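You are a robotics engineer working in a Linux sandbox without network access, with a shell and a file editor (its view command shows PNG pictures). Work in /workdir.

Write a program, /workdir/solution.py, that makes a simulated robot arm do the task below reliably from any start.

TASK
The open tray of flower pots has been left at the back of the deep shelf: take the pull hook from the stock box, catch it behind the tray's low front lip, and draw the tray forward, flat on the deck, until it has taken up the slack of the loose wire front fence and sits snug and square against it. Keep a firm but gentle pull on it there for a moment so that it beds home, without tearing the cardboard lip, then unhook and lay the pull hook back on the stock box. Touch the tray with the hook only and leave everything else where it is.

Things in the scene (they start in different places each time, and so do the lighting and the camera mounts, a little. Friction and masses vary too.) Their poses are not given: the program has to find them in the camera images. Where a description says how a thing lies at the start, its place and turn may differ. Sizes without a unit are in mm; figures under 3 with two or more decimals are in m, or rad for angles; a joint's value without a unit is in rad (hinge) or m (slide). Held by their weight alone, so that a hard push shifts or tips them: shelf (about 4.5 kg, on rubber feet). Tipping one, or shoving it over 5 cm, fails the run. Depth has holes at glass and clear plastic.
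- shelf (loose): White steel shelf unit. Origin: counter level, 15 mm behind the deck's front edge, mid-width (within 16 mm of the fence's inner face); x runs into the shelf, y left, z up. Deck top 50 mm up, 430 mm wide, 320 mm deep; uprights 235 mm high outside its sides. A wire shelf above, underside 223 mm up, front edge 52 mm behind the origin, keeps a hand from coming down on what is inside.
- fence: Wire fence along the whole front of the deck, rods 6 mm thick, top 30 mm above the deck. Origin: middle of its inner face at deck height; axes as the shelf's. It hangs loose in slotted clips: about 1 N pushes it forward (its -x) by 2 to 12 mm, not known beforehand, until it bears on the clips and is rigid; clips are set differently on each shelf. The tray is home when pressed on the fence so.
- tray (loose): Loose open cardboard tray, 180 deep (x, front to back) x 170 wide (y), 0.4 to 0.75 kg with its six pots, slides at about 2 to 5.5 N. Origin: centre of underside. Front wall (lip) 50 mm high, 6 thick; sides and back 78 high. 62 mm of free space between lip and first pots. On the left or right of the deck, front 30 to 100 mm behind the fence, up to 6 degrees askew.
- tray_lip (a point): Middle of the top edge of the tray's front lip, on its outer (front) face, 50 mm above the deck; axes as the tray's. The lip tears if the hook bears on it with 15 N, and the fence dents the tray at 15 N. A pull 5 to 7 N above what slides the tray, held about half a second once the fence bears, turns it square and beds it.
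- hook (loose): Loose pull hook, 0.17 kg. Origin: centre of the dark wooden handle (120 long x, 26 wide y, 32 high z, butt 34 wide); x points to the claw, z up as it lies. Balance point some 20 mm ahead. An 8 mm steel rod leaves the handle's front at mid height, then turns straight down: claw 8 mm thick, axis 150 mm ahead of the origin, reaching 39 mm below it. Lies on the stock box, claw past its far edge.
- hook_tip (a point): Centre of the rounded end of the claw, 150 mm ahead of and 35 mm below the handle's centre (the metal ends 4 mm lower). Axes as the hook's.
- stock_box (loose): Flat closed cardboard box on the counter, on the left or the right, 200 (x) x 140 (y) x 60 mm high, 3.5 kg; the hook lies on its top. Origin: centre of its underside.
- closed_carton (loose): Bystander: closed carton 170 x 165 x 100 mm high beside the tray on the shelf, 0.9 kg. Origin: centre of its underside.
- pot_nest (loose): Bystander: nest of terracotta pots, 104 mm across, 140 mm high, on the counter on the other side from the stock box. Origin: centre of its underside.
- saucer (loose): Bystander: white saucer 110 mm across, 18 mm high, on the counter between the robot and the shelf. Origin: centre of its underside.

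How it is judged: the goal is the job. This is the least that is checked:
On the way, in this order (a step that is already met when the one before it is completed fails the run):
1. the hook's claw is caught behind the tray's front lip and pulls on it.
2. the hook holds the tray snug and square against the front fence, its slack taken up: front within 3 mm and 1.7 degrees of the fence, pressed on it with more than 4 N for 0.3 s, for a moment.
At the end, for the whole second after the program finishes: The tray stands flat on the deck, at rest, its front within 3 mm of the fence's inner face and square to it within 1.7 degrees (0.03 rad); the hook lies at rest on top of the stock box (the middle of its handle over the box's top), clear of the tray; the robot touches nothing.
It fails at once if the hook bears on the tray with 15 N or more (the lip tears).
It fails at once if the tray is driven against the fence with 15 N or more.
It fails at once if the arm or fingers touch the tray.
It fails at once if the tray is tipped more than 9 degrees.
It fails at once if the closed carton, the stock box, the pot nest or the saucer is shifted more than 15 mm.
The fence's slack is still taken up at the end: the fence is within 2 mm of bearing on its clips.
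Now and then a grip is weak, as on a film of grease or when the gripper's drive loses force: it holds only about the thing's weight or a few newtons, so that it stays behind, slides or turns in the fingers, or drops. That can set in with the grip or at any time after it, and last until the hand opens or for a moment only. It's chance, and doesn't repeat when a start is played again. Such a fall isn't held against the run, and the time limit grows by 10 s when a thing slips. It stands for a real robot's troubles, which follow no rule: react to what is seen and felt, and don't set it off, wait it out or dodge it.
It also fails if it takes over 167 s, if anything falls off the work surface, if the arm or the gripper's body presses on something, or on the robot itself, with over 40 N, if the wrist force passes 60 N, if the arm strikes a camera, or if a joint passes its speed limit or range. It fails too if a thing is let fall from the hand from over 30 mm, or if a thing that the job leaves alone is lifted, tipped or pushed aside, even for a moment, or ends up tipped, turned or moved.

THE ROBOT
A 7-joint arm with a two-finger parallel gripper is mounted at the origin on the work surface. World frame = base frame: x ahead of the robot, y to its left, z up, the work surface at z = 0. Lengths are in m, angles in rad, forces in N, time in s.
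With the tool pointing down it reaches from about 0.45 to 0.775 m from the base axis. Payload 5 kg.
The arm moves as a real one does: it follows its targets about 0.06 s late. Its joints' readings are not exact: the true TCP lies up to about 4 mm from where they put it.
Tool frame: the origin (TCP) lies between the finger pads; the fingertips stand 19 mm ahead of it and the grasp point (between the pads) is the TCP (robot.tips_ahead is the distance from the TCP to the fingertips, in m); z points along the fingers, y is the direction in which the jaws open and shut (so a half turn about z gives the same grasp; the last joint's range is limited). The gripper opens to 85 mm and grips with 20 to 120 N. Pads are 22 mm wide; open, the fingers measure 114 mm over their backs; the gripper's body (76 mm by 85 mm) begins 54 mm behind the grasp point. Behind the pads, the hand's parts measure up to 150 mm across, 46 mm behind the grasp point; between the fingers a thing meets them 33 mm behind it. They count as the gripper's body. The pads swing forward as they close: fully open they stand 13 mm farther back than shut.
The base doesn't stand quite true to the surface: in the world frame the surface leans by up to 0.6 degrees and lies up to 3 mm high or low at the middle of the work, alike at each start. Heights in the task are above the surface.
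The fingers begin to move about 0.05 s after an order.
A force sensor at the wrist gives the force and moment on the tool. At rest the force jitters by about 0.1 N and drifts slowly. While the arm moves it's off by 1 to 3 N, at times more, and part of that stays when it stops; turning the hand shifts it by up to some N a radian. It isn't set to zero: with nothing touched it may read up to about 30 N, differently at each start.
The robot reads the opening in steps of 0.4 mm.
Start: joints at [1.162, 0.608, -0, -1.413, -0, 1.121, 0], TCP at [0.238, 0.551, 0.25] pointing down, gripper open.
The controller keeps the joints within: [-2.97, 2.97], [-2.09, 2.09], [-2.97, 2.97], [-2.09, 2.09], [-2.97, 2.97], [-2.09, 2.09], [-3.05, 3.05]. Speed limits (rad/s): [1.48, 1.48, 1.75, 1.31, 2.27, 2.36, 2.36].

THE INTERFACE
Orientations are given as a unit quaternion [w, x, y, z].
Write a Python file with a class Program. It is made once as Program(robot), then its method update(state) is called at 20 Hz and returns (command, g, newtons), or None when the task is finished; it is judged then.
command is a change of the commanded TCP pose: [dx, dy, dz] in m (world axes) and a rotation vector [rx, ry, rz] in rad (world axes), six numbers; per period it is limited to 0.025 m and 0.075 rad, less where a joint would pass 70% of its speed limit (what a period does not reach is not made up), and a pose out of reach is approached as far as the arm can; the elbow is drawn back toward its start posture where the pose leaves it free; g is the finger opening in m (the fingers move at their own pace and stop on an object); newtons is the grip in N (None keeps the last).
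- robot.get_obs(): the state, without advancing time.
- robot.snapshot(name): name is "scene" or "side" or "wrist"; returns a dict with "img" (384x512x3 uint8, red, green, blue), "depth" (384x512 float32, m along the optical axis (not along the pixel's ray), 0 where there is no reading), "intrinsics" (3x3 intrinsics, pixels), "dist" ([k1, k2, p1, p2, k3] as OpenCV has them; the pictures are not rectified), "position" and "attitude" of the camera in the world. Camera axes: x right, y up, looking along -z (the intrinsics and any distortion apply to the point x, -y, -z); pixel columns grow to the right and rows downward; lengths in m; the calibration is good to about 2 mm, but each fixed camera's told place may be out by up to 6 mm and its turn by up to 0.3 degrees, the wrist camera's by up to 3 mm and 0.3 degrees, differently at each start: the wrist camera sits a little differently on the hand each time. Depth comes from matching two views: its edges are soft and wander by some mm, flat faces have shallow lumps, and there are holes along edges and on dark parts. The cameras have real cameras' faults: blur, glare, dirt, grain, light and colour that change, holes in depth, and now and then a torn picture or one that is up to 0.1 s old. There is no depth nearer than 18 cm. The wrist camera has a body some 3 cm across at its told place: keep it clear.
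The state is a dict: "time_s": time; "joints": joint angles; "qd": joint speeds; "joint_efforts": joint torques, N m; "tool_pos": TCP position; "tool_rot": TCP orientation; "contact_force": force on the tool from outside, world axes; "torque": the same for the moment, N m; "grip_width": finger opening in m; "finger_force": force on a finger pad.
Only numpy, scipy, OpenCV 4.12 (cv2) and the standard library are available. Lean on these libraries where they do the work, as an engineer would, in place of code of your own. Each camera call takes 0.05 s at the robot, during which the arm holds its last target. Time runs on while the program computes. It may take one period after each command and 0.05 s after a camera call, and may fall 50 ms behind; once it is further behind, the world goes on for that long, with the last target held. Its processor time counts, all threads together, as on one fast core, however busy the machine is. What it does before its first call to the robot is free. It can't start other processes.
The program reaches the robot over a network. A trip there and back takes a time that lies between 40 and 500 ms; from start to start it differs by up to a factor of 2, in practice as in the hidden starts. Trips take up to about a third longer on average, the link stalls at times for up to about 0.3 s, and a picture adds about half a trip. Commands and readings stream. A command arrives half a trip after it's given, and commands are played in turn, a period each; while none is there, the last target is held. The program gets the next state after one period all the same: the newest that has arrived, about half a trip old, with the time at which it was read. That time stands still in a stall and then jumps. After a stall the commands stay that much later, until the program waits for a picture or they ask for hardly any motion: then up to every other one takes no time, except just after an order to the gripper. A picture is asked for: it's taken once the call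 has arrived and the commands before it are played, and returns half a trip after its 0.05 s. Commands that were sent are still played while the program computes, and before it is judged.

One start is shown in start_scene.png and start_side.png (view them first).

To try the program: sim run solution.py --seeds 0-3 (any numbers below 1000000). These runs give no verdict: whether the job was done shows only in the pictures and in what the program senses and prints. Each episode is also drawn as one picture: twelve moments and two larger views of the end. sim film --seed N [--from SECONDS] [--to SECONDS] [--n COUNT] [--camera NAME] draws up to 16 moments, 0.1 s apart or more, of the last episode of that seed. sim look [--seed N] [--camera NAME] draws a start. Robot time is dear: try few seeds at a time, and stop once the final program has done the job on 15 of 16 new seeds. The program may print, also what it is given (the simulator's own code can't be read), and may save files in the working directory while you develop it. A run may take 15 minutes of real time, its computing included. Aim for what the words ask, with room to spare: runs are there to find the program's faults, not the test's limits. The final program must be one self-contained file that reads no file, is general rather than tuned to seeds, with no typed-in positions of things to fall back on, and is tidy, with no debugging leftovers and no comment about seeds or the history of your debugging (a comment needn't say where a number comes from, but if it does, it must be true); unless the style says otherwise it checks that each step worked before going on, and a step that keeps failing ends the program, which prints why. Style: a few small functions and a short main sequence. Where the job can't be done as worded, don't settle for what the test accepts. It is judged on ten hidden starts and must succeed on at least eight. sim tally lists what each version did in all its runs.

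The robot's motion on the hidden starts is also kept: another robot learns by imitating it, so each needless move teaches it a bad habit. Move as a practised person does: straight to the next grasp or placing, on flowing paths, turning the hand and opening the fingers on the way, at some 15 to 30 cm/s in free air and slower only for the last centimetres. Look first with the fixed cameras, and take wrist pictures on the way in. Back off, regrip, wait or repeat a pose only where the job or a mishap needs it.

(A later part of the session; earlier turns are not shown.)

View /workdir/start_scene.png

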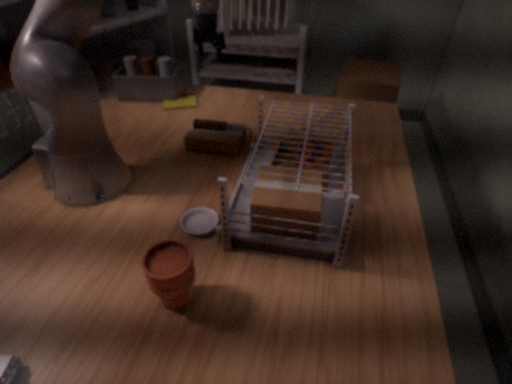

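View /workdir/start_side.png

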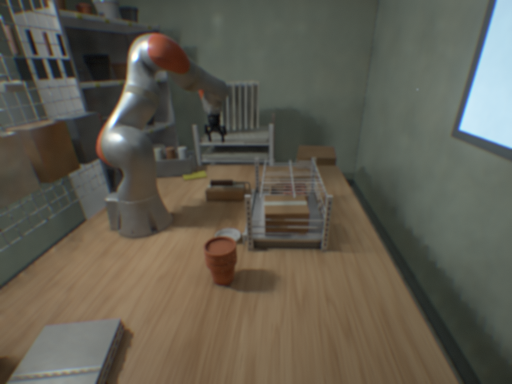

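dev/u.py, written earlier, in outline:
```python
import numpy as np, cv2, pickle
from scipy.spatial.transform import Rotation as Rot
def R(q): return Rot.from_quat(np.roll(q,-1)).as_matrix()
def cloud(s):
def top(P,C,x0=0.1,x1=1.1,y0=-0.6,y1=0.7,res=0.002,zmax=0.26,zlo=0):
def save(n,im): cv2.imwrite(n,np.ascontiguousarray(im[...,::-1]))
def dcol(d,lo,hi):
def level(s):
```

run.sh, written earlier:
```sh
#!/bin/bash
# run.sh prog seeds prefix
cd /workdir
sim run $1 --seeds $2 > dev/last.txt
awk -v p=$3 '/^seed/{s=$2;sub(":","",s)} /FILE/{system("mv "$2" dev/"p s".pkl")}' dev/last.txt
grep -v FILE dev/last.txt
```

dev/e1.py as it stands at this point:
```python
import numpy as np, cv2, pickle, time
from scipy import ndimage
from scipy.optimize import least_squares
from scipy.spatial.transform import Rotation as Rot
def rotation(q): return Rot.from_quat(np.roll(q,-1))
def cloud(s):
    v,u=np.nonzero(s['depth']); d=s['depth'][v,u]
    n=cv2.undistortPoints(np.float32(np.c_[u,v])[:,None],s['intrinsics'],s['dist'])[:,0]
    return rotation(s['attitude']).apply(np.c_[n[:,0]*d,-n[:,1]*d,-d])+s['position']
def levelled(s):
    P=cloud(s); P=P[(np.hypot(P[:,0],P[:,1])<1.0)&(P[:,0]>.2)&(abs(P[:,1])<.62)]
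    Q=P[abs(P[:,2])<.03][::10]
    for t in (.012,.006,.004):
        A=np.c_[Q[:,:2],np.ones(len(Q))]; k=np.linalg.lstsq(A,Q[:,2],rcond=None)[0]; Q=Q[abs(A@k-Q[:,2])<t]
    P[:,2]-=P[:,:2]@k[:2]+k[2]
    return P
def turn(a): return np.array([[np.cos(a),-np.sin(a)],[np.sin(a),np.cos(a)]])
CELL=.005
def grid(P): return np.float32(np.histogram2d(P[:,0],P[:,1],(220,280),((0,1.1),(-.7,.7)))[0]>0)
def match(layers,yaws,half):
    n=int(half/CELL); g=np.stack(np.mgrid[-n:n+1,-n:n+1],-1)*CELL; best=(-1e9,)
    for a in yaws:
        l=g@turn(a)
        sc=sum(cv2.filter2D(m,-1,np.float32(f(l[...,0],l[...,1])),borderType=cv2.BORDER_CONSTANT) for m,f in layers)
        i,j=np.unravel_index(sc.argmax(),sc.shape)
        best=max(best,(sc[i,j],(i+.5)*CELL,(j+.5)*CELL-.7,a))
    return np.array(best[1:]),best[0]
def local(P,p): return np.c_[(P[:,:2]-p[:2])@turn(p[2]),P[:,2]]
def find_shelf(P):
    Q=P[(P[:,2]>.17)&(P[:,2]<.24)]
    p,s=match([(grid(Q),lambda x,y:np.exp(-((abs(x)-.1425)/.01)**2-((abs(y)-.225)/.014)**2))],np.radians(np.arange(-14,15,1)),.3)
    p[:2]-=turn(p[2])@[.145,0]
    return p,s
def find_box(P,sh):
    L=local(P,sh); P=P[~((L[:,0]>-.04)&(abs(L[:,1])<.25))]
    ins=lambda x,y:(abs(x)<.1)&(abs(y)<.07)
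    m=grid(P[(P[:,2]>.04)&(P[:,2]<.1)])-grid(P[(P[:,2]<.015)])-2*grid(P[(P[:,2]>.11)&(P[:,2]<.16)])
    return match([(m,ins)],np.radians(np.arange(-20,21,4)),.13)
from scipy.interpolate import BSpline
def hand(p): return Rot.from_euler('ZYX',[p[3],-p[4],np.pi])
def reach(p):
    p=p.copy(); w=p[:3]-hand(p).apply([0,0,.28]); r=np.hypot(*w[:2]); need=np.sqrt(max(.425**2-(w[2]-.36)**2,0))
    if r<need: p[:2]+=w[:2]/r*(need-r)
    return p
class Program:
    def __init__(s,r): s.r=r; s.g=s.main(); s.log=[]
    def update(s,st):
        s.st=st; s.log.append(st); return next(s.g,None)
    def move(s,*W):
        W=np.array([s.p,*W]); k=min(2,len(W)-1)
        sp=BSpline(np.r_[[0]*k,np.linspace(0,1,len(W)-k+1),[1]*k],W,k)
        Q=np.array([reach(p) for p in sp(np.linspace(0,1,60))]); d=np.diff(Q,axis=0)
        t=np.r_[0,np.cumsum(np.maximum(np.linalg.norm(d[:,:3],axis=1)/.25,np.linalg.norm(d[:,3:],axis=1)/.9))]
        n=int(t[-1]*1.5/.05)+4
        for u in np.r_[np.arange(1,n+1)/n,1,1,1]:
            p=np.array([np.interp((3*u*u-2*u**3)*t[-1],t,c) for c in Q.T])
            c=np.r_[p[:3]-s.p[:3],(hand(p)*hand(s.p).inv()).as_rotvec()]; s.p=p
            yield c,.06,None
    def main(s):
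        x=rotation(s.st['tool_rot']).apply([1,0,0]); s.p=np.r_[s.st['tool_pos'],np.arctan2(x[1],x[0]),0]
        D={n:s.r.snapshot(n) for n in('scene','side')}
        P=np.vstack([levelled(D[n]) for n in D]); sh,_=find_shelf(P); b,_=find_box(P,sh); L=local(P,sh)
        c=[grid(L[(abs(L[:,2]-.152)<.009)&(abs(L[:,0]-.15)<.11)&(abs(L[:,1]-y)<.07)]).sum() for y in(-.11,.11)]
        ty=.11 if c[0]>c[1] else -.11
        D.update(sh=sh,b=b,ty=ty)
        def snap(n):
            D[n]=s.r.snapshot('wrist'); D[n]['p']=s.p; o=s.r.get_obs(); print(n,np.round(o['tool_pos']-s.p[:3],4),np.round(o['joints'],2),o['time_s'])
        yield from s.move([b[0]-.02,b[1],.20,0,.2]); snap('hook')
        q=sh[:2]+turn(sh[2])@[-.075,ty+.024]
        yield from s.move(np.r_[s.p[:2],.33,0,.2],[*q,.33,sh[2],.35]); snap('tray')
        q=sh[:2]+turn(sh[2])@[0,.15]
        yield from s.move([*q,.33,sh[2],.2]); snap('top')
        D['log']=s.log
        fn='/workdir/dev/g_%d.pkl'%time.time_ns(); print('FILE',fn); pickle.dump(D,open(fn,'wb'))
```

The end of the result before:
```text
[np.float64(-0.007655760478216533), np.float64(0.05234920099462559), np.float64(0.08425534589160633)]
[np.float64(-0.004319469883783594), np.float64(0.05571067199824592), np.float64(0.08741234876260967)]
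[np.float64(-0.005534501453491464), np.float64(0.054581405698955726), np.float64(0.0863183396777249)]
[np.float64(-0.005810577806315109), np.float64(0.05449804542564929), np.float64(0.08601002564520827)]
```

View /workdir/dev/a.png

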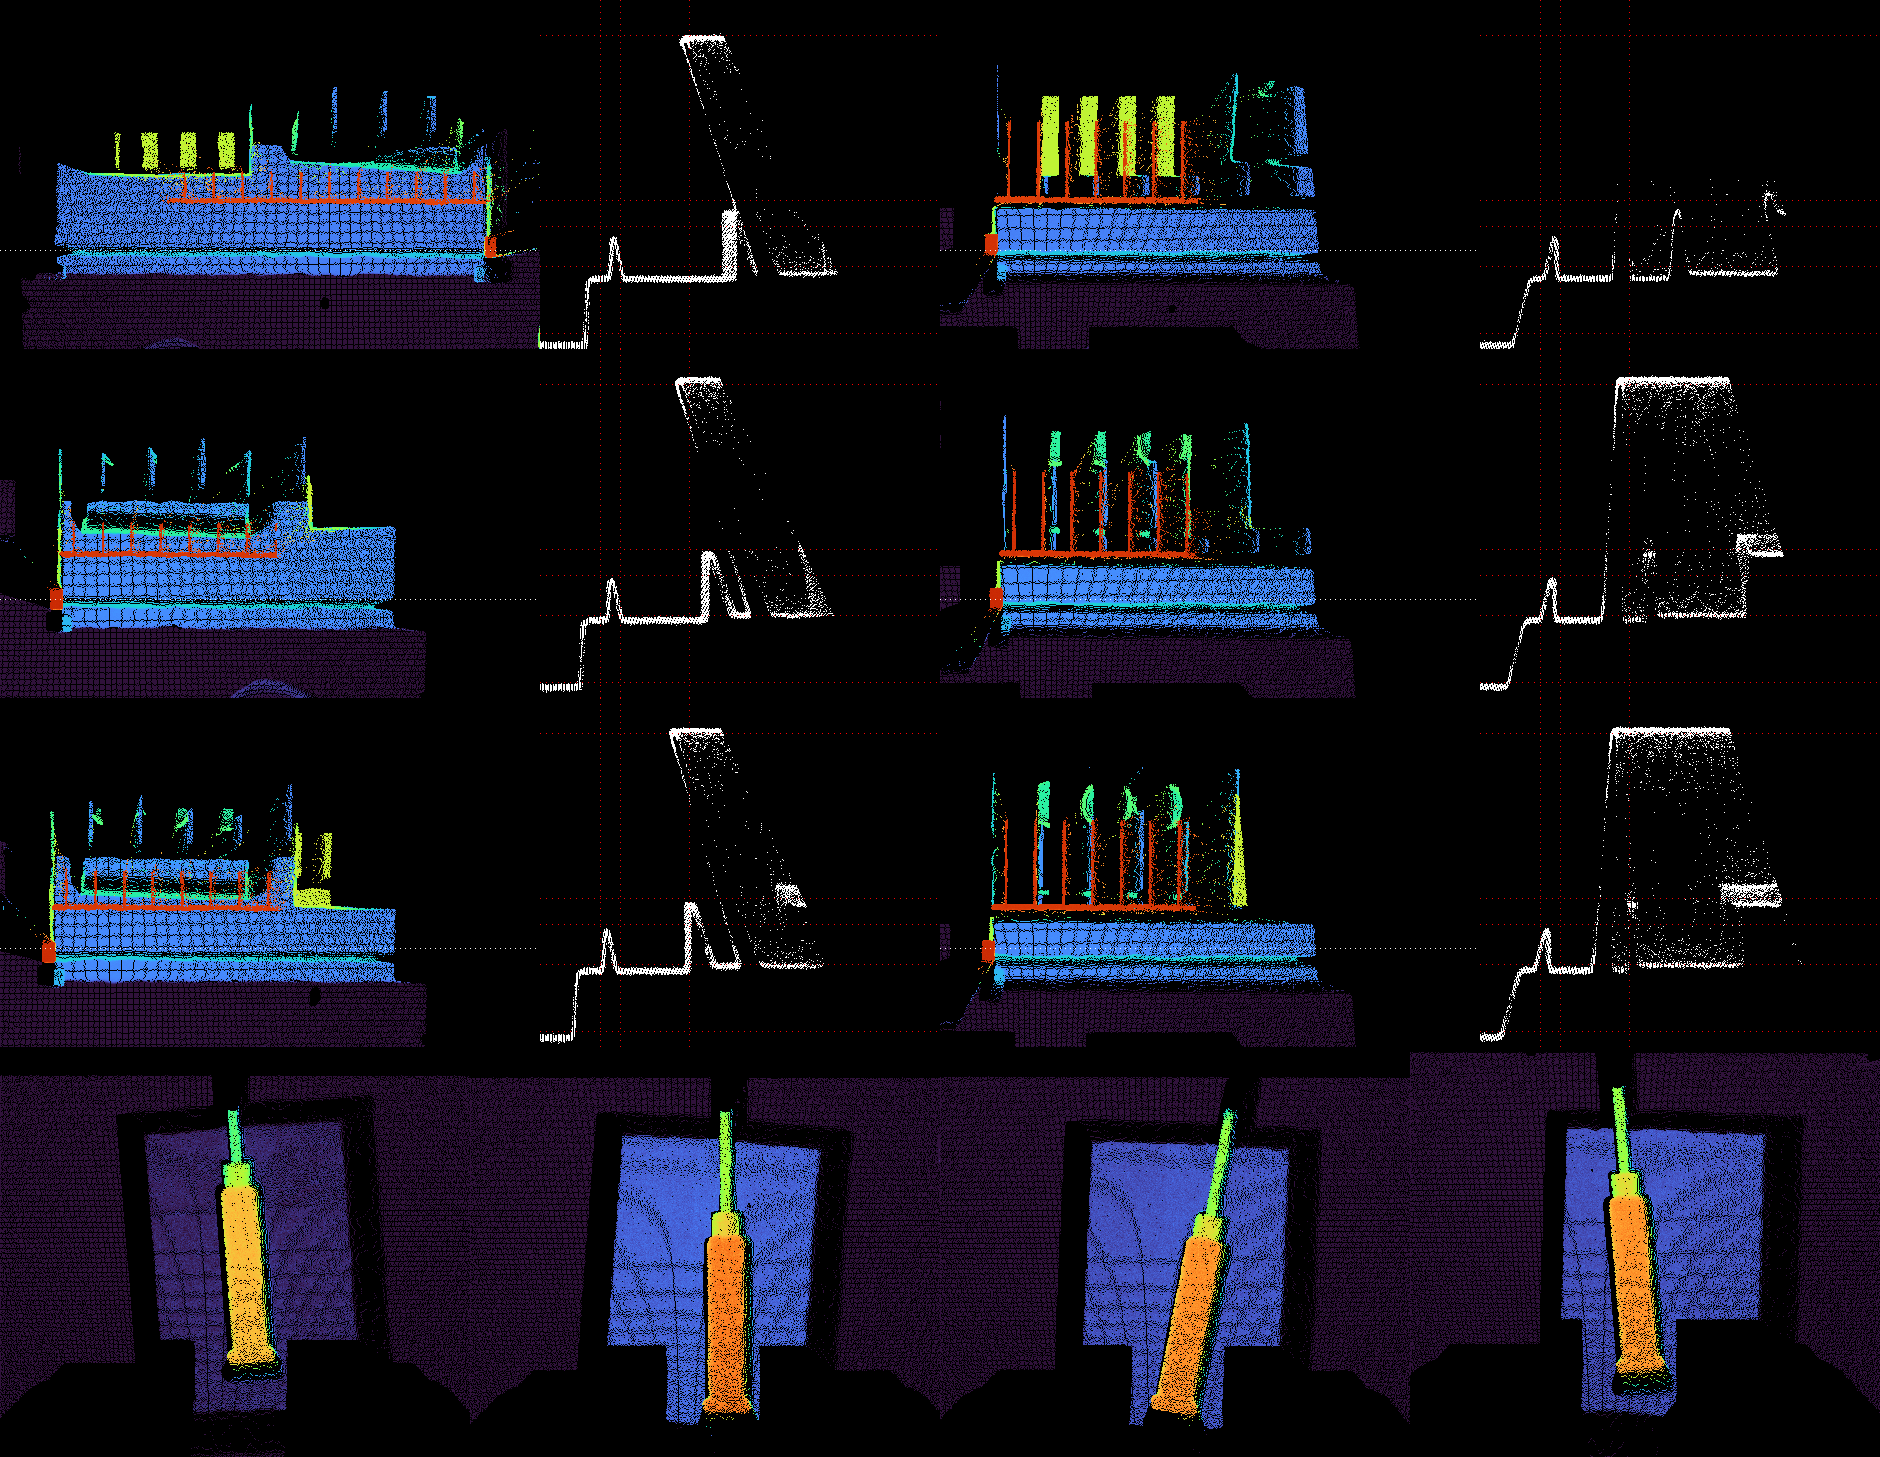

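```bash
cd /workdir/dev; sed '/^    def main/,$d' e1.py | sed 's/yield c,.06,None/yield c,s.w,80/' > e2.py; cat >> e2.py <<'E'
    def step(s,p):
        c=np.r_[p[:3]-s.p[:3],(hand(p)*hand(s.p).inv()).as_rotvec()]; s.p=p
        s.st['cmd']=p
        return c,s.w,80
    def main(s):
        s.w=.06
        x=rotation(s.st['tool_rot']).apply([1,0,0]); s.p=np.r_[s.st['tool_pos'],np.arctan2(x[1],x[0]),0]
        D={n:s.r.snapshot(n) for n in('scene','side')}
        P=np.vstack([levelled(D[n]) for n in D]); sh,_=find_shelf(P); b,_=find_box(P,sh); L=local(P,sh)
        c=[grid(L[(abs(L[:,2]-.152)<.009)&(abs(L[:,0]-.15)<.11)&(abs(L[:,1]-y)<.07)]).sum() for y in(-.11,.11)]
        ty=.11 if c[0]>c[1] else -.11
        D.update(sh=sh,b=b,ty=ty)
        def snap(n):
            D[n]=s.r.snapshot('wrist'); D[n]['p']=s.p; o=s.r.get_obs(); print(n,np.round(o['tool_pos']-s.p[:3],4),np.round(o['joints'],2),o['time_s']); return cloud(D[n])
        yield from s.move([b[0]-.02,b[1],.20,0,.2]); P=snap('hook')
        P=P[np.hypot(*(P[:,:2]-b[:2]).T)<.13]; zt=np.median(P[abs(P[:,2]-.057)<.012,2]); H=P[abs(P[:,2]-zt-.032)<.003]
        c=H[:,:2].mean(0); v=np.linalg.svd(H[:,:2]-c,full_matrices=False)[2][0]; v*=np.sign(v[0]); u=(H[:,:2]-c)@v
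        print('len',np.ptp(np.percentile(u,[.5,99.5]))); c=c+v*(np.percentile(u,99.5)-.06)
        a=.17; G=np.r_[c+.02*v,zt+.016+.007,np.arctan2(v[1],v[0]),a]
        yield from s.move(G+[0,0,.06,0,0],G); s.w=0
        for i in range(14): yield s.step(s.p)
        snap('grip')
        W=lambda x,y:sh[:2]+turn(sh[2])@[x,y]
        yield from s.move(np.r_[s.p[:2],.36,0,.2],[*W(-.075,ty+.024+np.sign(b[1])*.13),.33,sh[2],.35]); L=local(snap('tray'),sh)
        Q=L[abs(L[:,1]-ty)<.1]; zd=np.median(Q[abs(Q[:,2]-.047)<.012,2])
        F=Q[(abs(Q[:,0])<.018)&(abs(Q[:,2]-zd-.029)<.004)]; fx=np.median(F[:,0])+.003
        T=Q[(Q[:,0]>fx+.015)&(Q[:,0]<.125)&(abs(Q[:,2]-zd-.03)<.012)]; lx=np.percentile(T[:,0],35)
        print('deck',zd,'fence',fx,'lip',lx)
        def at(x,z):
            for t in np.arange(0,-.5,-.002):
                p=np.r_[0,0,0,sh[2],t]; p[:3]=np.r_[W(x,ty),zd+z]-Rot.from_euler('ZY',[sh[2],a-t]).apply([.13,0,-.042])
                if np.allclose(reach(p),p): return p
        yield from s.move(at(0,.2),at(0,.085),at(lx+.022,.085),at(lx+.022,.06))
        yield from s.move(at(lx+.022,.028))
        for i in range(15): yield s.step(s.p)
        e=np.r_[turn(sh[2])[:,0],0]; f0=s.st['contact_force']@e; D['t0']=s.st['time_s']
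        x=lx+.022; f=lambda:s.st['contact_force']@e-f0
        while x>fx+.028: x-=.0015; yield s.step(at(x,.028))
        while x>fx-.012 and f()<9: x-=.0001; yield s.step(at(x,.028))
        print('stop',x-fx,f())
        for i in range(40): yield s.step(s.p)
        for i in range(20): x+=.0005; yield s.step(at(x,.028))
        for i in range(15): yield s.step(s.p)
        D['t1']=s.st['time_s']
        yield from s.move(at(x,.09)); snap('out')
        yield from s.move(at(x,.25),[*W(-.075,ty+.024+np.sign(b[1])*.13),.33,sh[2],.25]); snap('end')
        yield from s.move(G+[0,0,.26,0,0],G+[0,0,.1,0,0],G); s.w=.06
        for i in range(14): yield s.step(s.p)
        D['log']=s.log
        fn='/workdir/dev/g_%d.pkl'%time.time_ns(); print('FILE',fn); pickle.dump(D,open(fn,'wb'))
E
./run.sh dev/e2.py 6-8 f
cat > plot.py <<'E'
from u import *
def plot(t,ys,lo,hi,w=1800,h=300,step=1,names=''):
    im=np.full((h,w,3),255,np.uint8); X=lambda x:((x-t[0])/(t[-1]-t[0])*(w-1)); Y=lambda y:(hi-y)/(hi-lo)*(h-1)
    for y in np.arange(np.ceil(lo/step),hi/step)*step: cv2.line(im,(0,int(Y(y))),(w,int(Y(y))),(225,)*3); cv2.putText(im,'%g'%round(y,3),(0,int(Y(y))),0,.35,(0,0,0))
    for x in np.arange(np.ceil(t[0]),t[-1]): cv2.line(im,(int(X(x)),0),(int(X(x)),h),(225,)*3); cv2.putText(im,'%d'%x,(int(X(x)),h-3),0,.35,(0,0,0))
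    for y,c in zip(ys,[(255,0,0),(0,160,0),(0,0,255),(0,0,0),(200,0,200),(255,150,0)]): cv2.polylines(im,[np.int32(np.c_[X(t),np.clip(Y(y),-9,h+9)])],False,c)
    cv2.putText(im,names,(60,15),0,.5,(0,0,0))
    return im
E
python3 -c "
from plot import *
ims=[]
for i in (6,7,8):
    d=pickle.load(open(f'f{i}.pkl','rb')); A=lambda k:np.array([s[k] for s in d['log']]); t=A('time_s'); k=np.searchsorted(t,d['t0'])
    F=A('contact_force');T=A('torque');P=A('tool_pos')
    ims+=[plot(t,[*(F-F[k]).T,(P[:,0]-P[k,0])*-100,A('finger_force')/10],-5,14,h=380),plot(t,(T-T[k]).T,-1,1,h=200,step=.2)]
save('a.png',np.vstack(ims))
D=[pickle.load(open(f'f{i}.pkl','rb')) for i in (6,7,8)]
save('b.png',np.vstack([np.hstack([d[n]['img'] if j==0 else dcol(d[n]['depth'],.15,.55) for n in ('grip','tray','out','end')]) for d in D[:2] for j in (0,1)]))
"
```

View /workdir/dev/a.png

View /workdir/dev/b.png

```text
seed 6: ran (41.81 s, 0.17 s of it while the program computed)
  peaks (forces smoothed over 0.04 s; joint_speed as a share of its limit): {'wrist_N': 28.26, 'joint_speed': 0.35}
  printed:
    hook [-0.  0. -0.] [ 1.12  0.55 -0.28 -1.7  -0.01  0.78  0.89] 4.1917
    len 0.12174170446057947
    grip [0.0001 0.0001 0.0002] [ 1.    0.75 -0.17 -1.73 -0.03  0.56  0.9 ] 6.5667
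    tray [-0.0001 -0.     -0.    ] [ 0.95  0.21 -0.22 -1.83 -0.26  0.87  0.9 ] 9.5083
    deck 0.04662882253148465 fence -0.0034789300360310643 lip 0.06429627630183934
    stop -0.001924793662129571 9.51231618404346
    out [-0.0001  0.     -0.0001] [ 0.39  0.29 -0.01 -2.05  0.01  0.81  0.39] 34.4833
    end [-0.0001 -0.     -0.0001] [ 0.67  0.24  0.06 -1.76 -0.22  0.97  0.86] 37.05
seed 7: ran (46.23 s, 0.17 s of it while the program computed)
  peaks (forces smoothed over 0.04 s; joint_speed as a share of its limit): {'wrist_N': 36.86, 'joint_speed': 0.43}
  printed:
    hook [0. 0. 0.] [ 1.12  0.38 -0.34 -1.98 -0.04  0.67  0.84] 5.0833
    len 0.12127116327205617
    grip [0.0001 0.0001 0.0003] [ 1.    0.64 -0.24 -1.99  0.03  0.41  0.84] 7.7833
    tray [-0.0001  0.     -0.0001] [ 0.57  0.16 -0.34 -1.89 -0.07  0.76  0.33] 11.875
    deck 0.04480813439633516 fence -6.694419990231583e-05 lip 0.07844140579279466
    stop -0.001591650007302995 9.291087672223657
    out [-0.  0. -0.] [-0.1   0.39 -0.01 -1.92  0.    0.83 -0.06] 37.5167
    end [-0.0001  0.     -0.    ] [ 0.18  0.2   0.07 -1.81 -0.11  0.9   0.36] 40.3833
seed 8: ran (43.25 s, 0.16 s of it while the program computed)
  peaks (forces smoothed over 0.04 s; joint_speed as a share of its limit): {'wrist_N': 23.41, 'joint_speed': 0.39}
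  printed:
    hook [-0. -0. -0.] [ 1.07  0.56 -0.28 -1.68 -0.    0.78  0.84] 4.625
    len 0.12183205969942812
    grip [0.0001 0.0001 0.0002] [ 1.    0.78 -0.21 -1.69 -0.    0.6   1.05] 7.0333
    tray [-0.0001 -0.     -0.0001] [ 0.68  0.26 -0.18 -1.76 -0.15  0.81  0.54] 10.3083
    deck 0.04602121263323672 fence -0.007523132397752745 lip 0.05174826930541264
    stop -0.0021285982968345897 9.499896551262315
    out [-0.0001 -0.     -0.0001] [ 0.18  0.41 -0.   -1.88  0.    0.85  0.13] 35.4917
    end [-0.0001 -0.0001 -0.0001] [ 0.47  0.3   0.04 -1.68 -0.15  0.94  0.53] 38.0417
seed 6 drawn, picture: /workdir/pics/film_24_6.png
seed 7 drawn, picture: /workdir/pics/film_24_7.png
seed 8 drawn, picture: /workdir/pics/film_24_8.png
3 run
```

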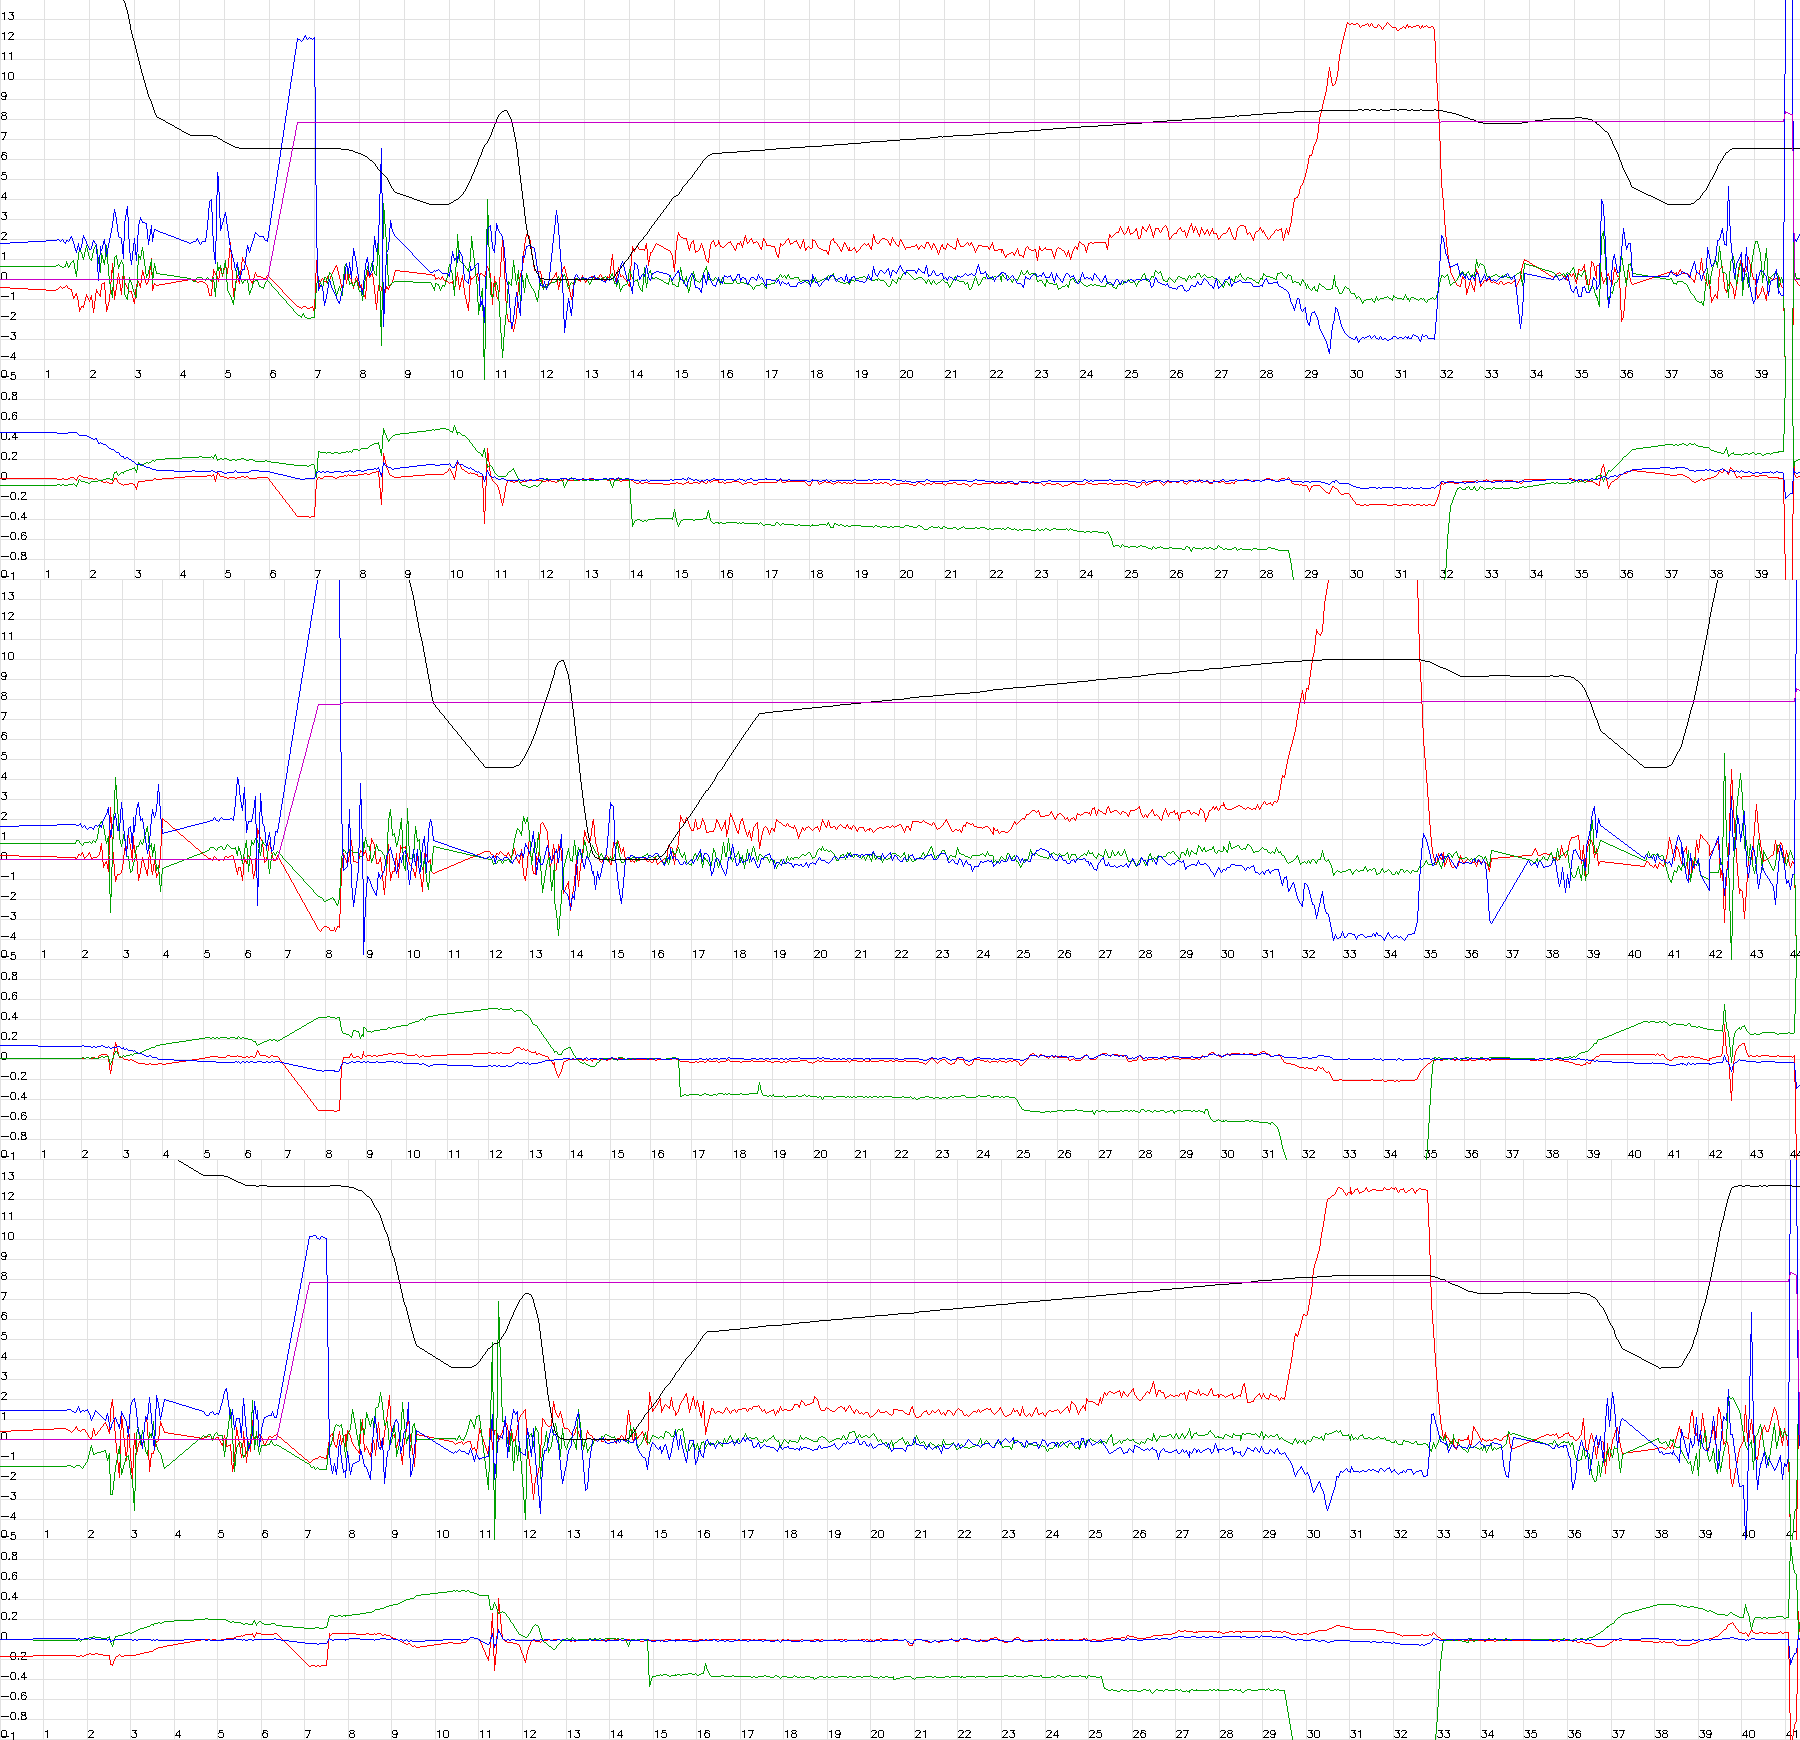

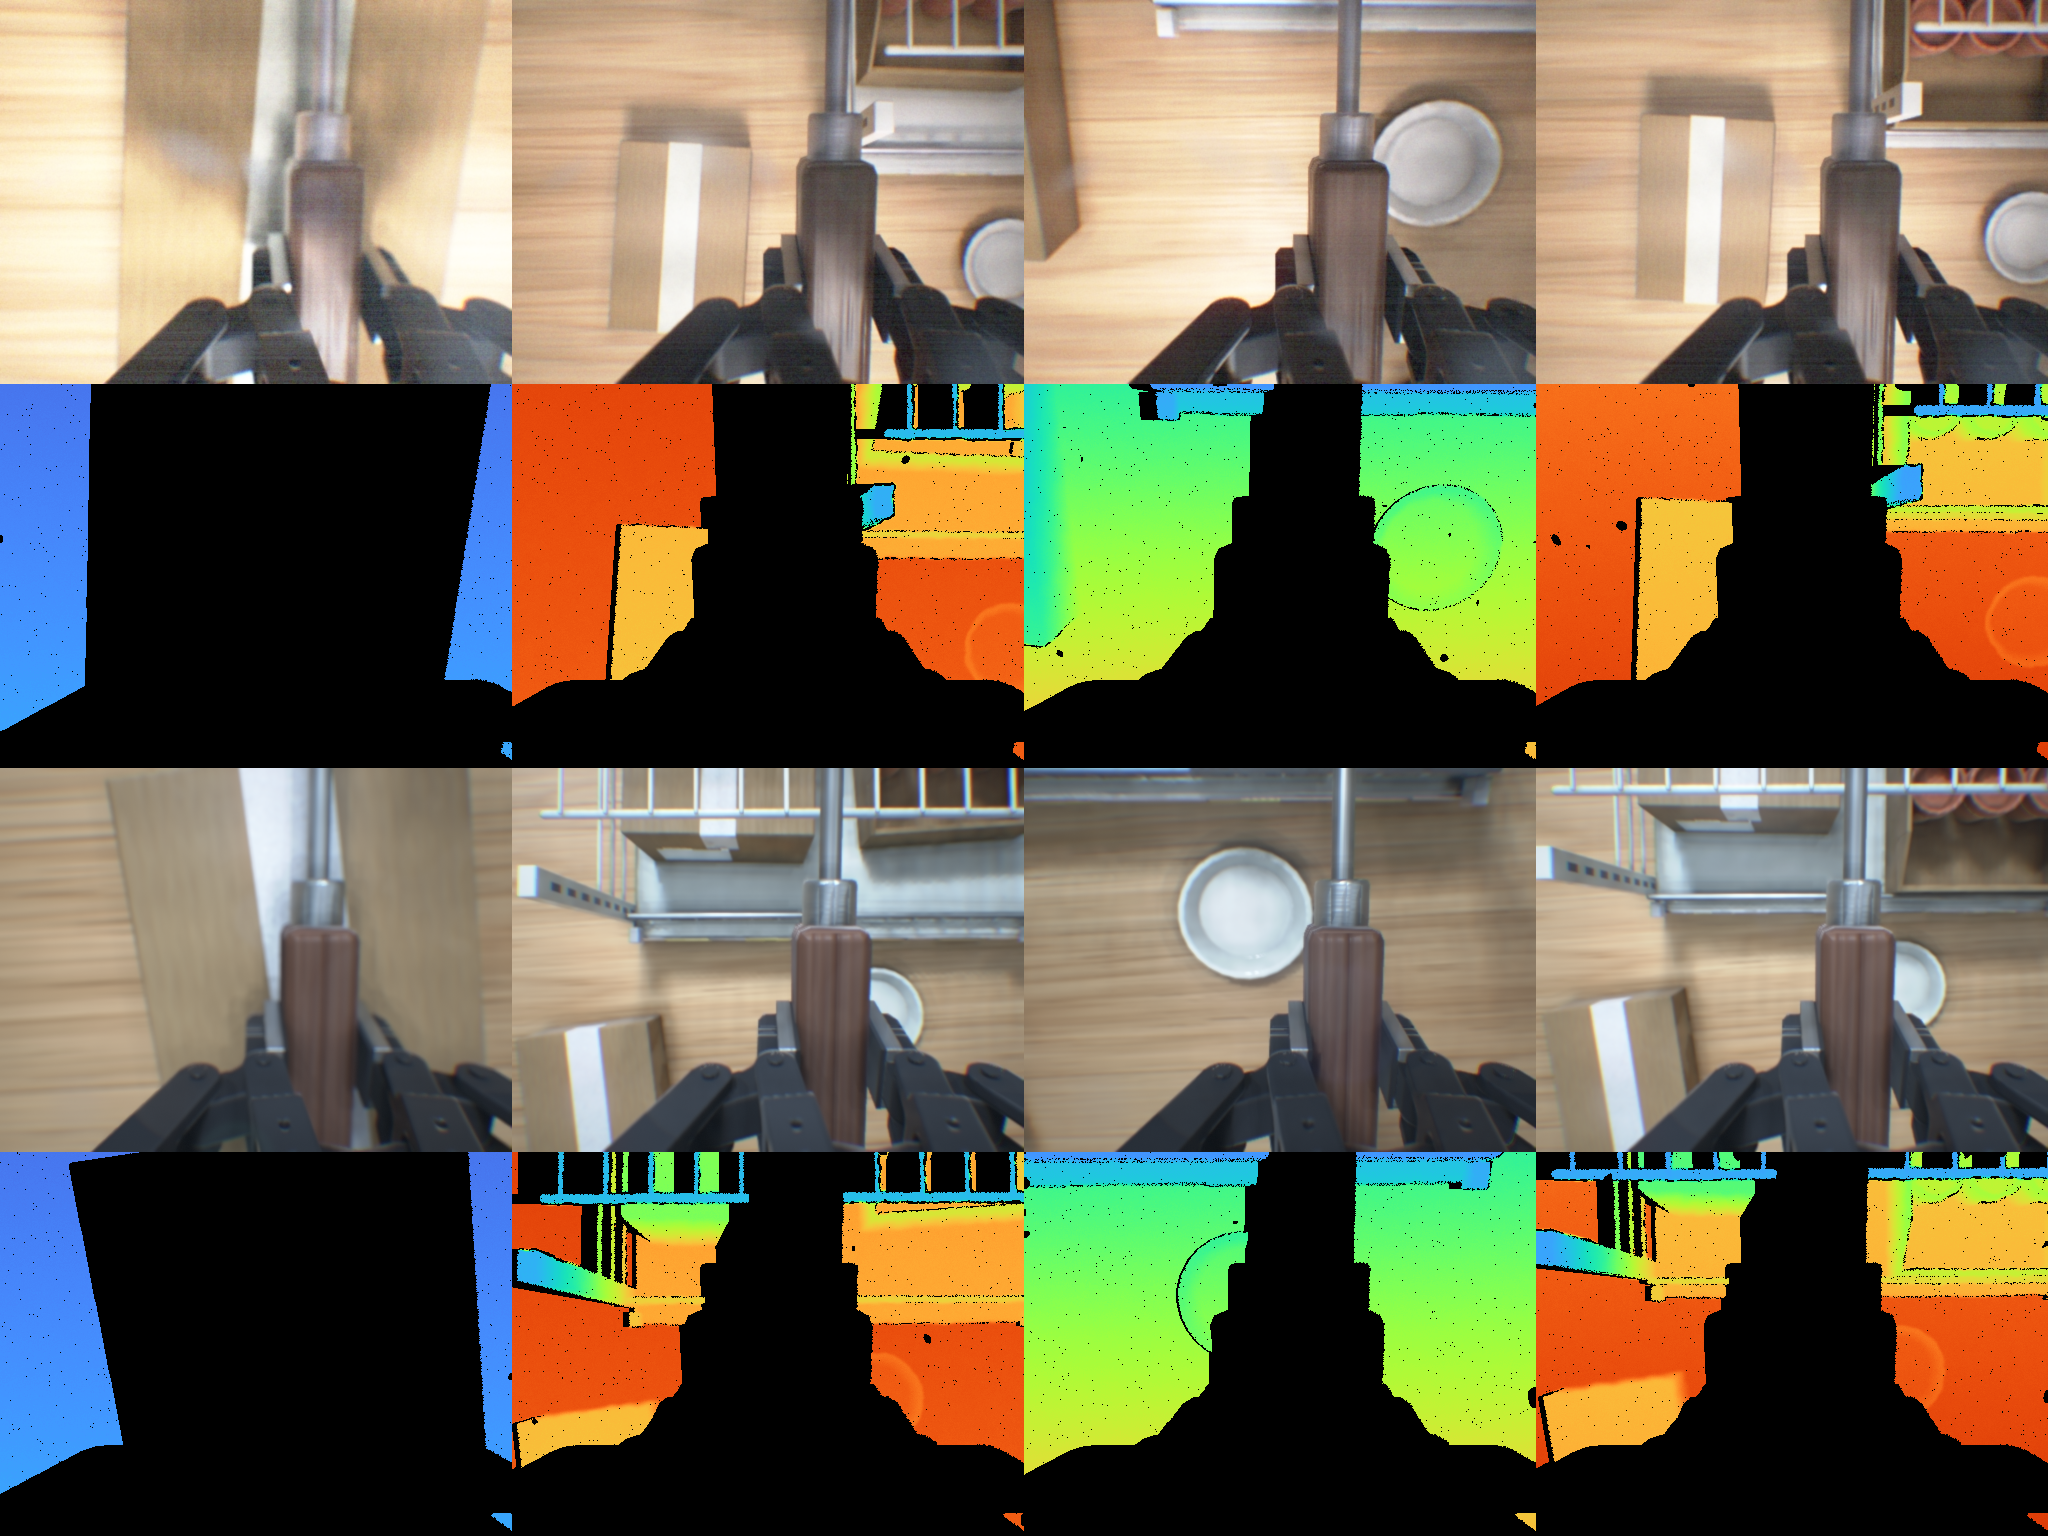

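```bash
cd /workdir; cat > solution.py <<'E'
"""Draw the tray of pots up to the shelf's fence with the pull hook, then lay the hook back.

A pose is [x, y, z, yaw, pitch, roll]; positive pitch is nose down. The hand's frame has its
origin at the TCP, x toward the wrist camera's side and z toward the wrist. A grip is the hook's
pose in that frame. Steps that move the arm are generators which yield one command a period.
"""
from types import SimpleNamespace

import cv2
import numpy as np
from scipy import ndimage
from scipy.interpolate import BSpline
from scipy.optimize import differential_evolution
from scipy.spatial.transform import Rotation

PERIOD = 0.05
SPEED, TURN_SPEED = 0.27, 1.0
SHOULDER, WRIST = np.array([0, 0, 0.36]), np.array([0, 0, 0.28])
FOLDED = 0.422                            # least shoulder-to-wrist distance, with a margin
CAMERA = np.array([0.079, 0.024, 0.123])  # in the hand's frame
BASELINE = 0.043                          # between the wrist camera's two views
OPEN, GRIP_FORCE = 0.06, 80
CARRY_HEIGHT = 0.31                       # the claw clears the shelf's uprights

HOLD_POINT = np.array([0.02, 0, 0.01])    # the TCP in the hook's frame: over the balance point
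TIP = np.array([0.15, 0, -0.035])
CLAW_ON_LIP = 0.01                        # from the lip's outer face to the tip that pulls on it
CATCH_HEIGHT, CLEAR_HEIGHT = 0.028, 0.08  # of the tip above the deck
STIFFNESS = 5500                          # N/m, hand to fence through hook and tray, at most
BEDDING_FORCE, MAX_PULL = 6.2, 11.7


class Mishap(Exception):
    """A step did not work."""


# ---------------------------------------------------------------- geometry

def attitude(pose):
    return Rotation.from_euler("ZYX", pose[3:])


def from_quaternion(q):
    return Rotation.from_quat(np.roll(q, -1))


def to_world(pose, points):
    return attitude(pose).apply(points) + pose[:3]


def to_local(pose, points):
    return attitude(pose).inv().apply(np.subtract(points, pose[:3]))


def compose(a, b):
    return np.r_[to_world(a, b[:3]), (attitude(a) * attitude(b)).as_euler("ZYX")]


def invert(pose):
    return np.r_[to_local(pose, [0, 0, 0]), attitude(pose).inv().as_euler("ZYX")]


def at_height(pose, z):
    return np.r_[pose[:2], z, pose[3:]]


def within_reach(hand):
    """The hand's pose, moved outward if the elbow cannot fold that far."""
    wrist = to_world(hand, WRIST) - SHOULDER
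    least = np.sqrt(max(FOLDED ** 2 - wrist[2] ** 2, 0))
    return np.r_[hand[:2] + wrist[:2] * max(least / np.hypot(*wrist[:2]) - 1, 0), hand[2:]]


def reachable(hands):
    """Those of the hand's poses that the arm can take, in the order given."""
    hands = [hand for hand in hands if np.array_equal(within_reach(hand), hand)]
    if not hands:
        raise Mishap("the next pose is out of reach")
    return hands


# ---------------------------------------------------------------- seeing

def cloud(shot):
    rows, cols = np.nonzero(shot["depth"])
    pixels = np.float32(np.c_[cols, rows])[:, None]
    x, y = cv2.undistortPoints(pixels, shot["intrinsics"], shot["dist"])[:, 0].T
    points = np.c_[x, -y, -np.ones_like(x)] * shot["depth"][rows, cols, None]
    return from_quaternion(shot["attitude"]).apply(points) + shot["position"]


def crop(points, x=(-np.inf, np.inf), y=(-np.inf, np.inf), z=(-np.inf, np.inf)):
    low, high = np.transpose([x, y, z])
    return points[((points > low) & (points < high)).all(axis=1)]


def fit_plane(points, tolerances):
    """(a, b, c) of z = ax + by + c, and the points that lie on it."""
    near = points
    for tolerance in tolerances:
        plane = np.linalg.lstsq(np.c_[near[:, :2], np.ones(len(near))], near[:, 2], rcond=None)[0]
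        near = points[abs(points[:, :2] @ plane[:2] + plane[2] - points[:, 2]) < tolerance]
    return plane, near


def counter_cloud(shot):
    """A fixed camera's points in front of the robot, with heights taken from the counter."""
    points = crop(cloud(shot), (0.2, 1.0), (-0.62, 0.62), (-0.03, 0.26))
    plane, _ = fit_plane(crop(points[::10], z=(-0.03, 0.03)), (0.012, 0.006, 0.004))
    points[:, 2] -= points[:, :2] @ plane[:2] + plane[2]
    return points


def match(name, layers, outline, radius, yaws, cell, least):
    """The pose at which an outline, seen from above, covers most of the (points, weight) layers."""
    if not len(layers[0][0]):
        raise Mishap(f"cannot see the {name}")
    low, high = layers[0][0].min(axis=0) - 0.1, layers[0][0].max(axis=0) + 0.1
    edges = [np.arange(low[k], high[k], cell) for k in (0, 1)]
    plan = np.float32(sum(w * (np.histogram2d(*p.T[:2], edges)[0] > 0) for p, w in layers))
    n = int(radius / cell)
    u, v = np.mgrid[-n:n + 1, -n:n + 1] * cell
    fits = []
    for yaw in np.radians(yaws):
        kernel = outline(u * np.cos(yaw) + v * np.sin(yaw), v * np.cos(yaw) - u * np.sin(yaw))
        scores = cv2.filter2D(plan, -1, np.float32(kernel), borderType=cv2.BORDER_CONSTANT)
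        _, score, _, (j, i) = cv2.minMaxLoc(scores)
        fits.append((score, edges[0][i] + cell / 2, edges[1][j] + cell / 2, 0, yaw, 0, 0))
    score, *pose = max(fits)
    if score < least:
        raise Mishap(f"cannot make out the {name}")
    return np.array(pose)


def survey(arm):
    """Rough poses of the shelf, the stock box and the tray's lip, from the fixed cameras."""
    def uprights(x, y):
        return np.exp(-((abs(x) - 0.142) / 0.01) ** 2 - ((abs(y) - 0.222) / 0.014) ** 2)

    def box_top(x, y):
        return (abs(x) < 0.1) & (abs(y) < 0.07)

    points = np.vstack([counter_cloud(arm.look(name)) for name in ("scene", "side")])
    middle = match("shelf", [(crop(points, z=(0.17, 0.24)), 1)], uprights,
                   0.3, range(-12, 13), 0.005, 20)
    shelf = compose(middle, [-0.153, 0, 0, 0, 0, 0])
    local = to_local(shelf, points)
    rest = points[(local[:, 0] < -0.03) | (abs(local[:, 1]) > 0.25)]
    layers = [(crop(rest, z=z), w) for z, w in (((0.04, 0.1), 1), ((-1, 0.015), -1), ((0.11, 0.16), -2))]
    box = match("stock box", layers, box_top, 0.13, range(-8, 9, 4), 0.005, 150)
    tray_y = min((-0.105, 0.105),  # the side without the closed carton's top
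                 key=lambda y: len(crop(local, (0.05, 0.27), (y - 0.07, y + 0.07), (0.143, 0.161))))
    return shelf, box, compose(shelf, [0.07, tray_y, 0.05, 0, 0, 0])


def find_fence(points, shelf):
    """The middle of the fence's inner face, at deck height."""
    near = crop(to_local(shelf, points), (-0.025, 0.03), (-0.19, 0.19))
    deck = crop(near, z=(0.03, 0.065))
    if len(deck) < 300:
        raise Mishap("cannot see the deck")
    z = np.median(deck[:, 2])
    rod = crop(near, z=(z + 0.026, z + 0.034))
    line = match("fence", [(rod, 1), (crop(near, z=(z + 0.038, z + 0.11)), -1)],
                 lambda x, y: abs(x) < 0.004, 0.2, range(-3, 4), 0.002, 60)
    rod = rod[abs(to_local(line, rod)[:, 0]) < 0.006]
    slope, x = np.polyfit(rod[:, 1], rod[:, 0], 1)
    return compose(shelf, [x + 0.003, 0, z, -slope, 0, 0])


def find_lip(points, fence, guess):
    """The middle of the tray's front face, at deck height."""
    def walls(x, y):
        front = np.hypot(x - 0.002, np.maximum(abs(y) - 0.083, 0))
        sides = np.hypot(abs(y) - 0.083, np.maximum(abs(x - 0.032) - 0.03, 0))
        return np.exp(-(np.minimum(front, sides) / 0.003) ** 2)

    y = to_local(fence, guess[:3])[1]
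    near = crop(to_local(fence, points), (-0.02, 0.16), (max(y - 0.115, -0.207), min(y + 0.115, 0.207)))
    layers = [(crop(near, z=z), w) for z, w in (((0.036, 0.082), 1), ((-0.01, 0.008), -0.5), ((0.086, 0.11), -1))]
    return compose(fence, match("tray", layers, walls, 0.11, range(-9, 10), 0.0015, 80))


def fit_hook(points, blob):
    """The hook's pose with z out of its upper face, and the quarter turns it has rolled by."""
    plane, top = fit_plane(blob, (0.008, 0.004, 0.0025, 0.0025))
    normal = np.r_[-plane[:2], 1]
    axis = np.linalg.svd(top - top.mean(axis=0), full_matrices=False)[2][0]
    for ahead in (axis, -axis):
        turn = Rotation.align_vectors([ahead, normal], [[1, 0, 0], [0, 0, 1]])[0].as_euler("ZYX")
        face = np.r_[top.mean(axis=0), turn * (abs(turn) > [0, 0.03, 0.12])]
        back, front = np.percentile(to_local(face, top)[:, 0], (0.5, 99.5))
        hook = compose(face, [front - 0.06, 0, -0.016, 0, 0, 0])
        steel = crop(to_local(hook, points), z=(-0.004, 0.012))
        rod = len(crop(steel, (0.082, 0.11), (-0.008, 0.008)))
        if 0.07 < front - back < 0.14 and rod > 40:
            claws = [len(crop(steel, (0.138, 0.16), (y - 0.012, y + 0.012))) for y in (-0.026, 0.026)]
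            return hook, np.argmax([claws[0], rod / 3, claws[1]]) - 1
    return None


def find_hook(points):
    """Look for a ridge as wide as the handle with a rod at one end."""
    def disc(size):
        return cv2.getStructuringElement(cv2.MORPH_ELLIPSE, (size, size))

    points = crop(points, z=(-0.02, 0.17))
    cells = tuple(np.int32((points[:, :2] - points[:, :2].min(axis=0)) / 0.002).T)
    heights = np.zeros(np.max(cells, axis=1) + 1, np.float32)
    np.maximum.at(heights, cells, np.float32(points[:, 2]))
    heights = cv2.morphologyEx(heights, cv2.MORPH_CLOSE, disc(3))
    heights = cv2.morphologyEx(heights, cv2.MORPH_OPEN, disc(11))
    labels, count = ndimage.label(cv2.morphologyEx(heights, cv2.MORPH_TOPHAT, disc(25)) > 0.012)
    owner = labels[cells] * (abs(points[:, 2] - heights[cells]) < 0.006)
    for label in range(1, count + 1):
        blob = points[owner == label]
        found = len(blob) > 800 and fit_hook(points, blob)
        if found:
            return found
    raise Mishap("cannot see the hook")


def find_slip(shot, hand, grip):
    """How the hook has moved in the fingers, as a pose in the hand's frame.

    The hook is too near for depth, but leaves a hole in it. In each row the hole's span is
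    (the hook's width + the baseline) / distance, less the background's disparity.
    """
    (fx, _, cx), (_, fy, cy), _ = shot["intrinsics"]
    rows, inside = np.arange(0, 226, 2), int(cx + 0.09 * fx)
    depth = shot["depth"][rows]
    left = (depth[:, inside::-1] > 0).argmax(axis=1)
    right = (depth[:, inside:] > 0).argmax(axis=1)
    behind = np.maximum(depth[np.arange(len(rows)), inside - left], 0.18)
    no_hook = 0.25
    seen = np.maximum((left + right) / fx + BASELINE / behind, no_hook)
    rays = (attitude(hand).inv() * from_quaternion(shot["attitude"])).apply(
        np.c_[0 * rows, (cy - rows) / fy, -np.ones(len(rows))])
    rays, eye, origin = (p[..., 0] + 1j * p[..., 2] for p in (rays, CAMERA, grip))  # side view

    def misfit(slips):
        x, z, pitch = np.reshape(slips, (3, -1, 1))
        into_hook = np.exp(1j * (grip[4] + pitch))
        start, along = (eye - x - 1j * z - origin * np.exp(-1j * pitch)) * into_hook, rays * into_hook
        span = no_hook
        for back, front, height, width in ((-0.06, 0.06, 0.014, 0.026), (0.06, 0.077, 0.002, 0.018),
                                           (0.077, 0.15, 0, 0.008)):  # handle, ferrule, rod
            distance = (height - start.imag) / np.minimum(along.imag, -0.01)
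            hit = (start + along * distance).real
            span = np.maximum(span, (back < hit) * (hit < front) * (width + BASELINE) / distance)
        return np.minimum(abs(span - seen), 0.06).mean(axis=1)

    fit = differential_evolution(misfit, [(-0.04, 0.07), (-0.025, 0.01), (-0.7, 0.7)], x0=[0, 0, 0],
                                 popsize=25, maxiter=35, seed=0, polish=False,
                                 vectorized=True, updating="deferred")
    if fit.fun > 0.025:
        raise Mishap("cannot see how the hook sits in the fingers")
    return np.array([fit.x[0], 0, fit.x[1], 0, fit.x[2], 0])
E
cd dev; cat > t1.py <<'E'
import sys,pickle,time; sys.path.insert(0,'..')
from solution import *
import solution as S, scipy; print(scipy.__version__)
np.set_printoptions(precision=4,suppress=True,linewidth=200)
for f in 'e4 e6 e7 e8 e9 f6 f7 f8'.split():
    d=pickle.load(open(f+'.pkl','rb')); T=[time.process_time()]
    sh,b,l=survey(SimpleNamespace(look=lambda n:d[n]));T.append(time.process_time())
    h=find_hook(cloud(d['hook']));T.append(time.process_time())
    P=cloud(d['tray']); fe=find_fence(P,sh); lip=find_lip(P,fe,l);T.append(time.process_time())
    print(f,h,compose(invert(sh),fe)[:4],compose(invert(fe),lip)[:4],np.diff(T))
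    if f[0]=='f':
        print('  end',compose(invert(fe),find_lip(cloud(d['end']),fe,lip)))
        for B in (.041,.043,.045,.047):
          S.BASELINE=B; o=[]
          for n in ('tray','out','end'):
            p=d[n]['p']; t=time.process_time()
            o.append(find_slip(d[n],np.r_[p[:4],-p[4],0],invert(np.array([.02,0,.007,0,-.17,0])))[::2])
          print('   ',B,*o,time.process_time()-t)
A=[(s['time_s'],s['grip_width'],s['finger_force'],*s['contact_force'],s['tool_pos'][2]) for s in d['log'][-14:]]; print(np.array(A))
E
OMP_NUM_THREADS=1 python3 t1.py
```

```text
1.16.1
Traceback (most recent call last):
  File "/workdir/dev/t1.py", line 8, in <module>
    h=find_hook(cloud(d['hook']));T.append(time.process_time())
  File "/workdir/dev/../solution.py", line 220, in find_hook
    raise Mishap("cannot see the hook")
solution.Mishap: cannot see the hook
```

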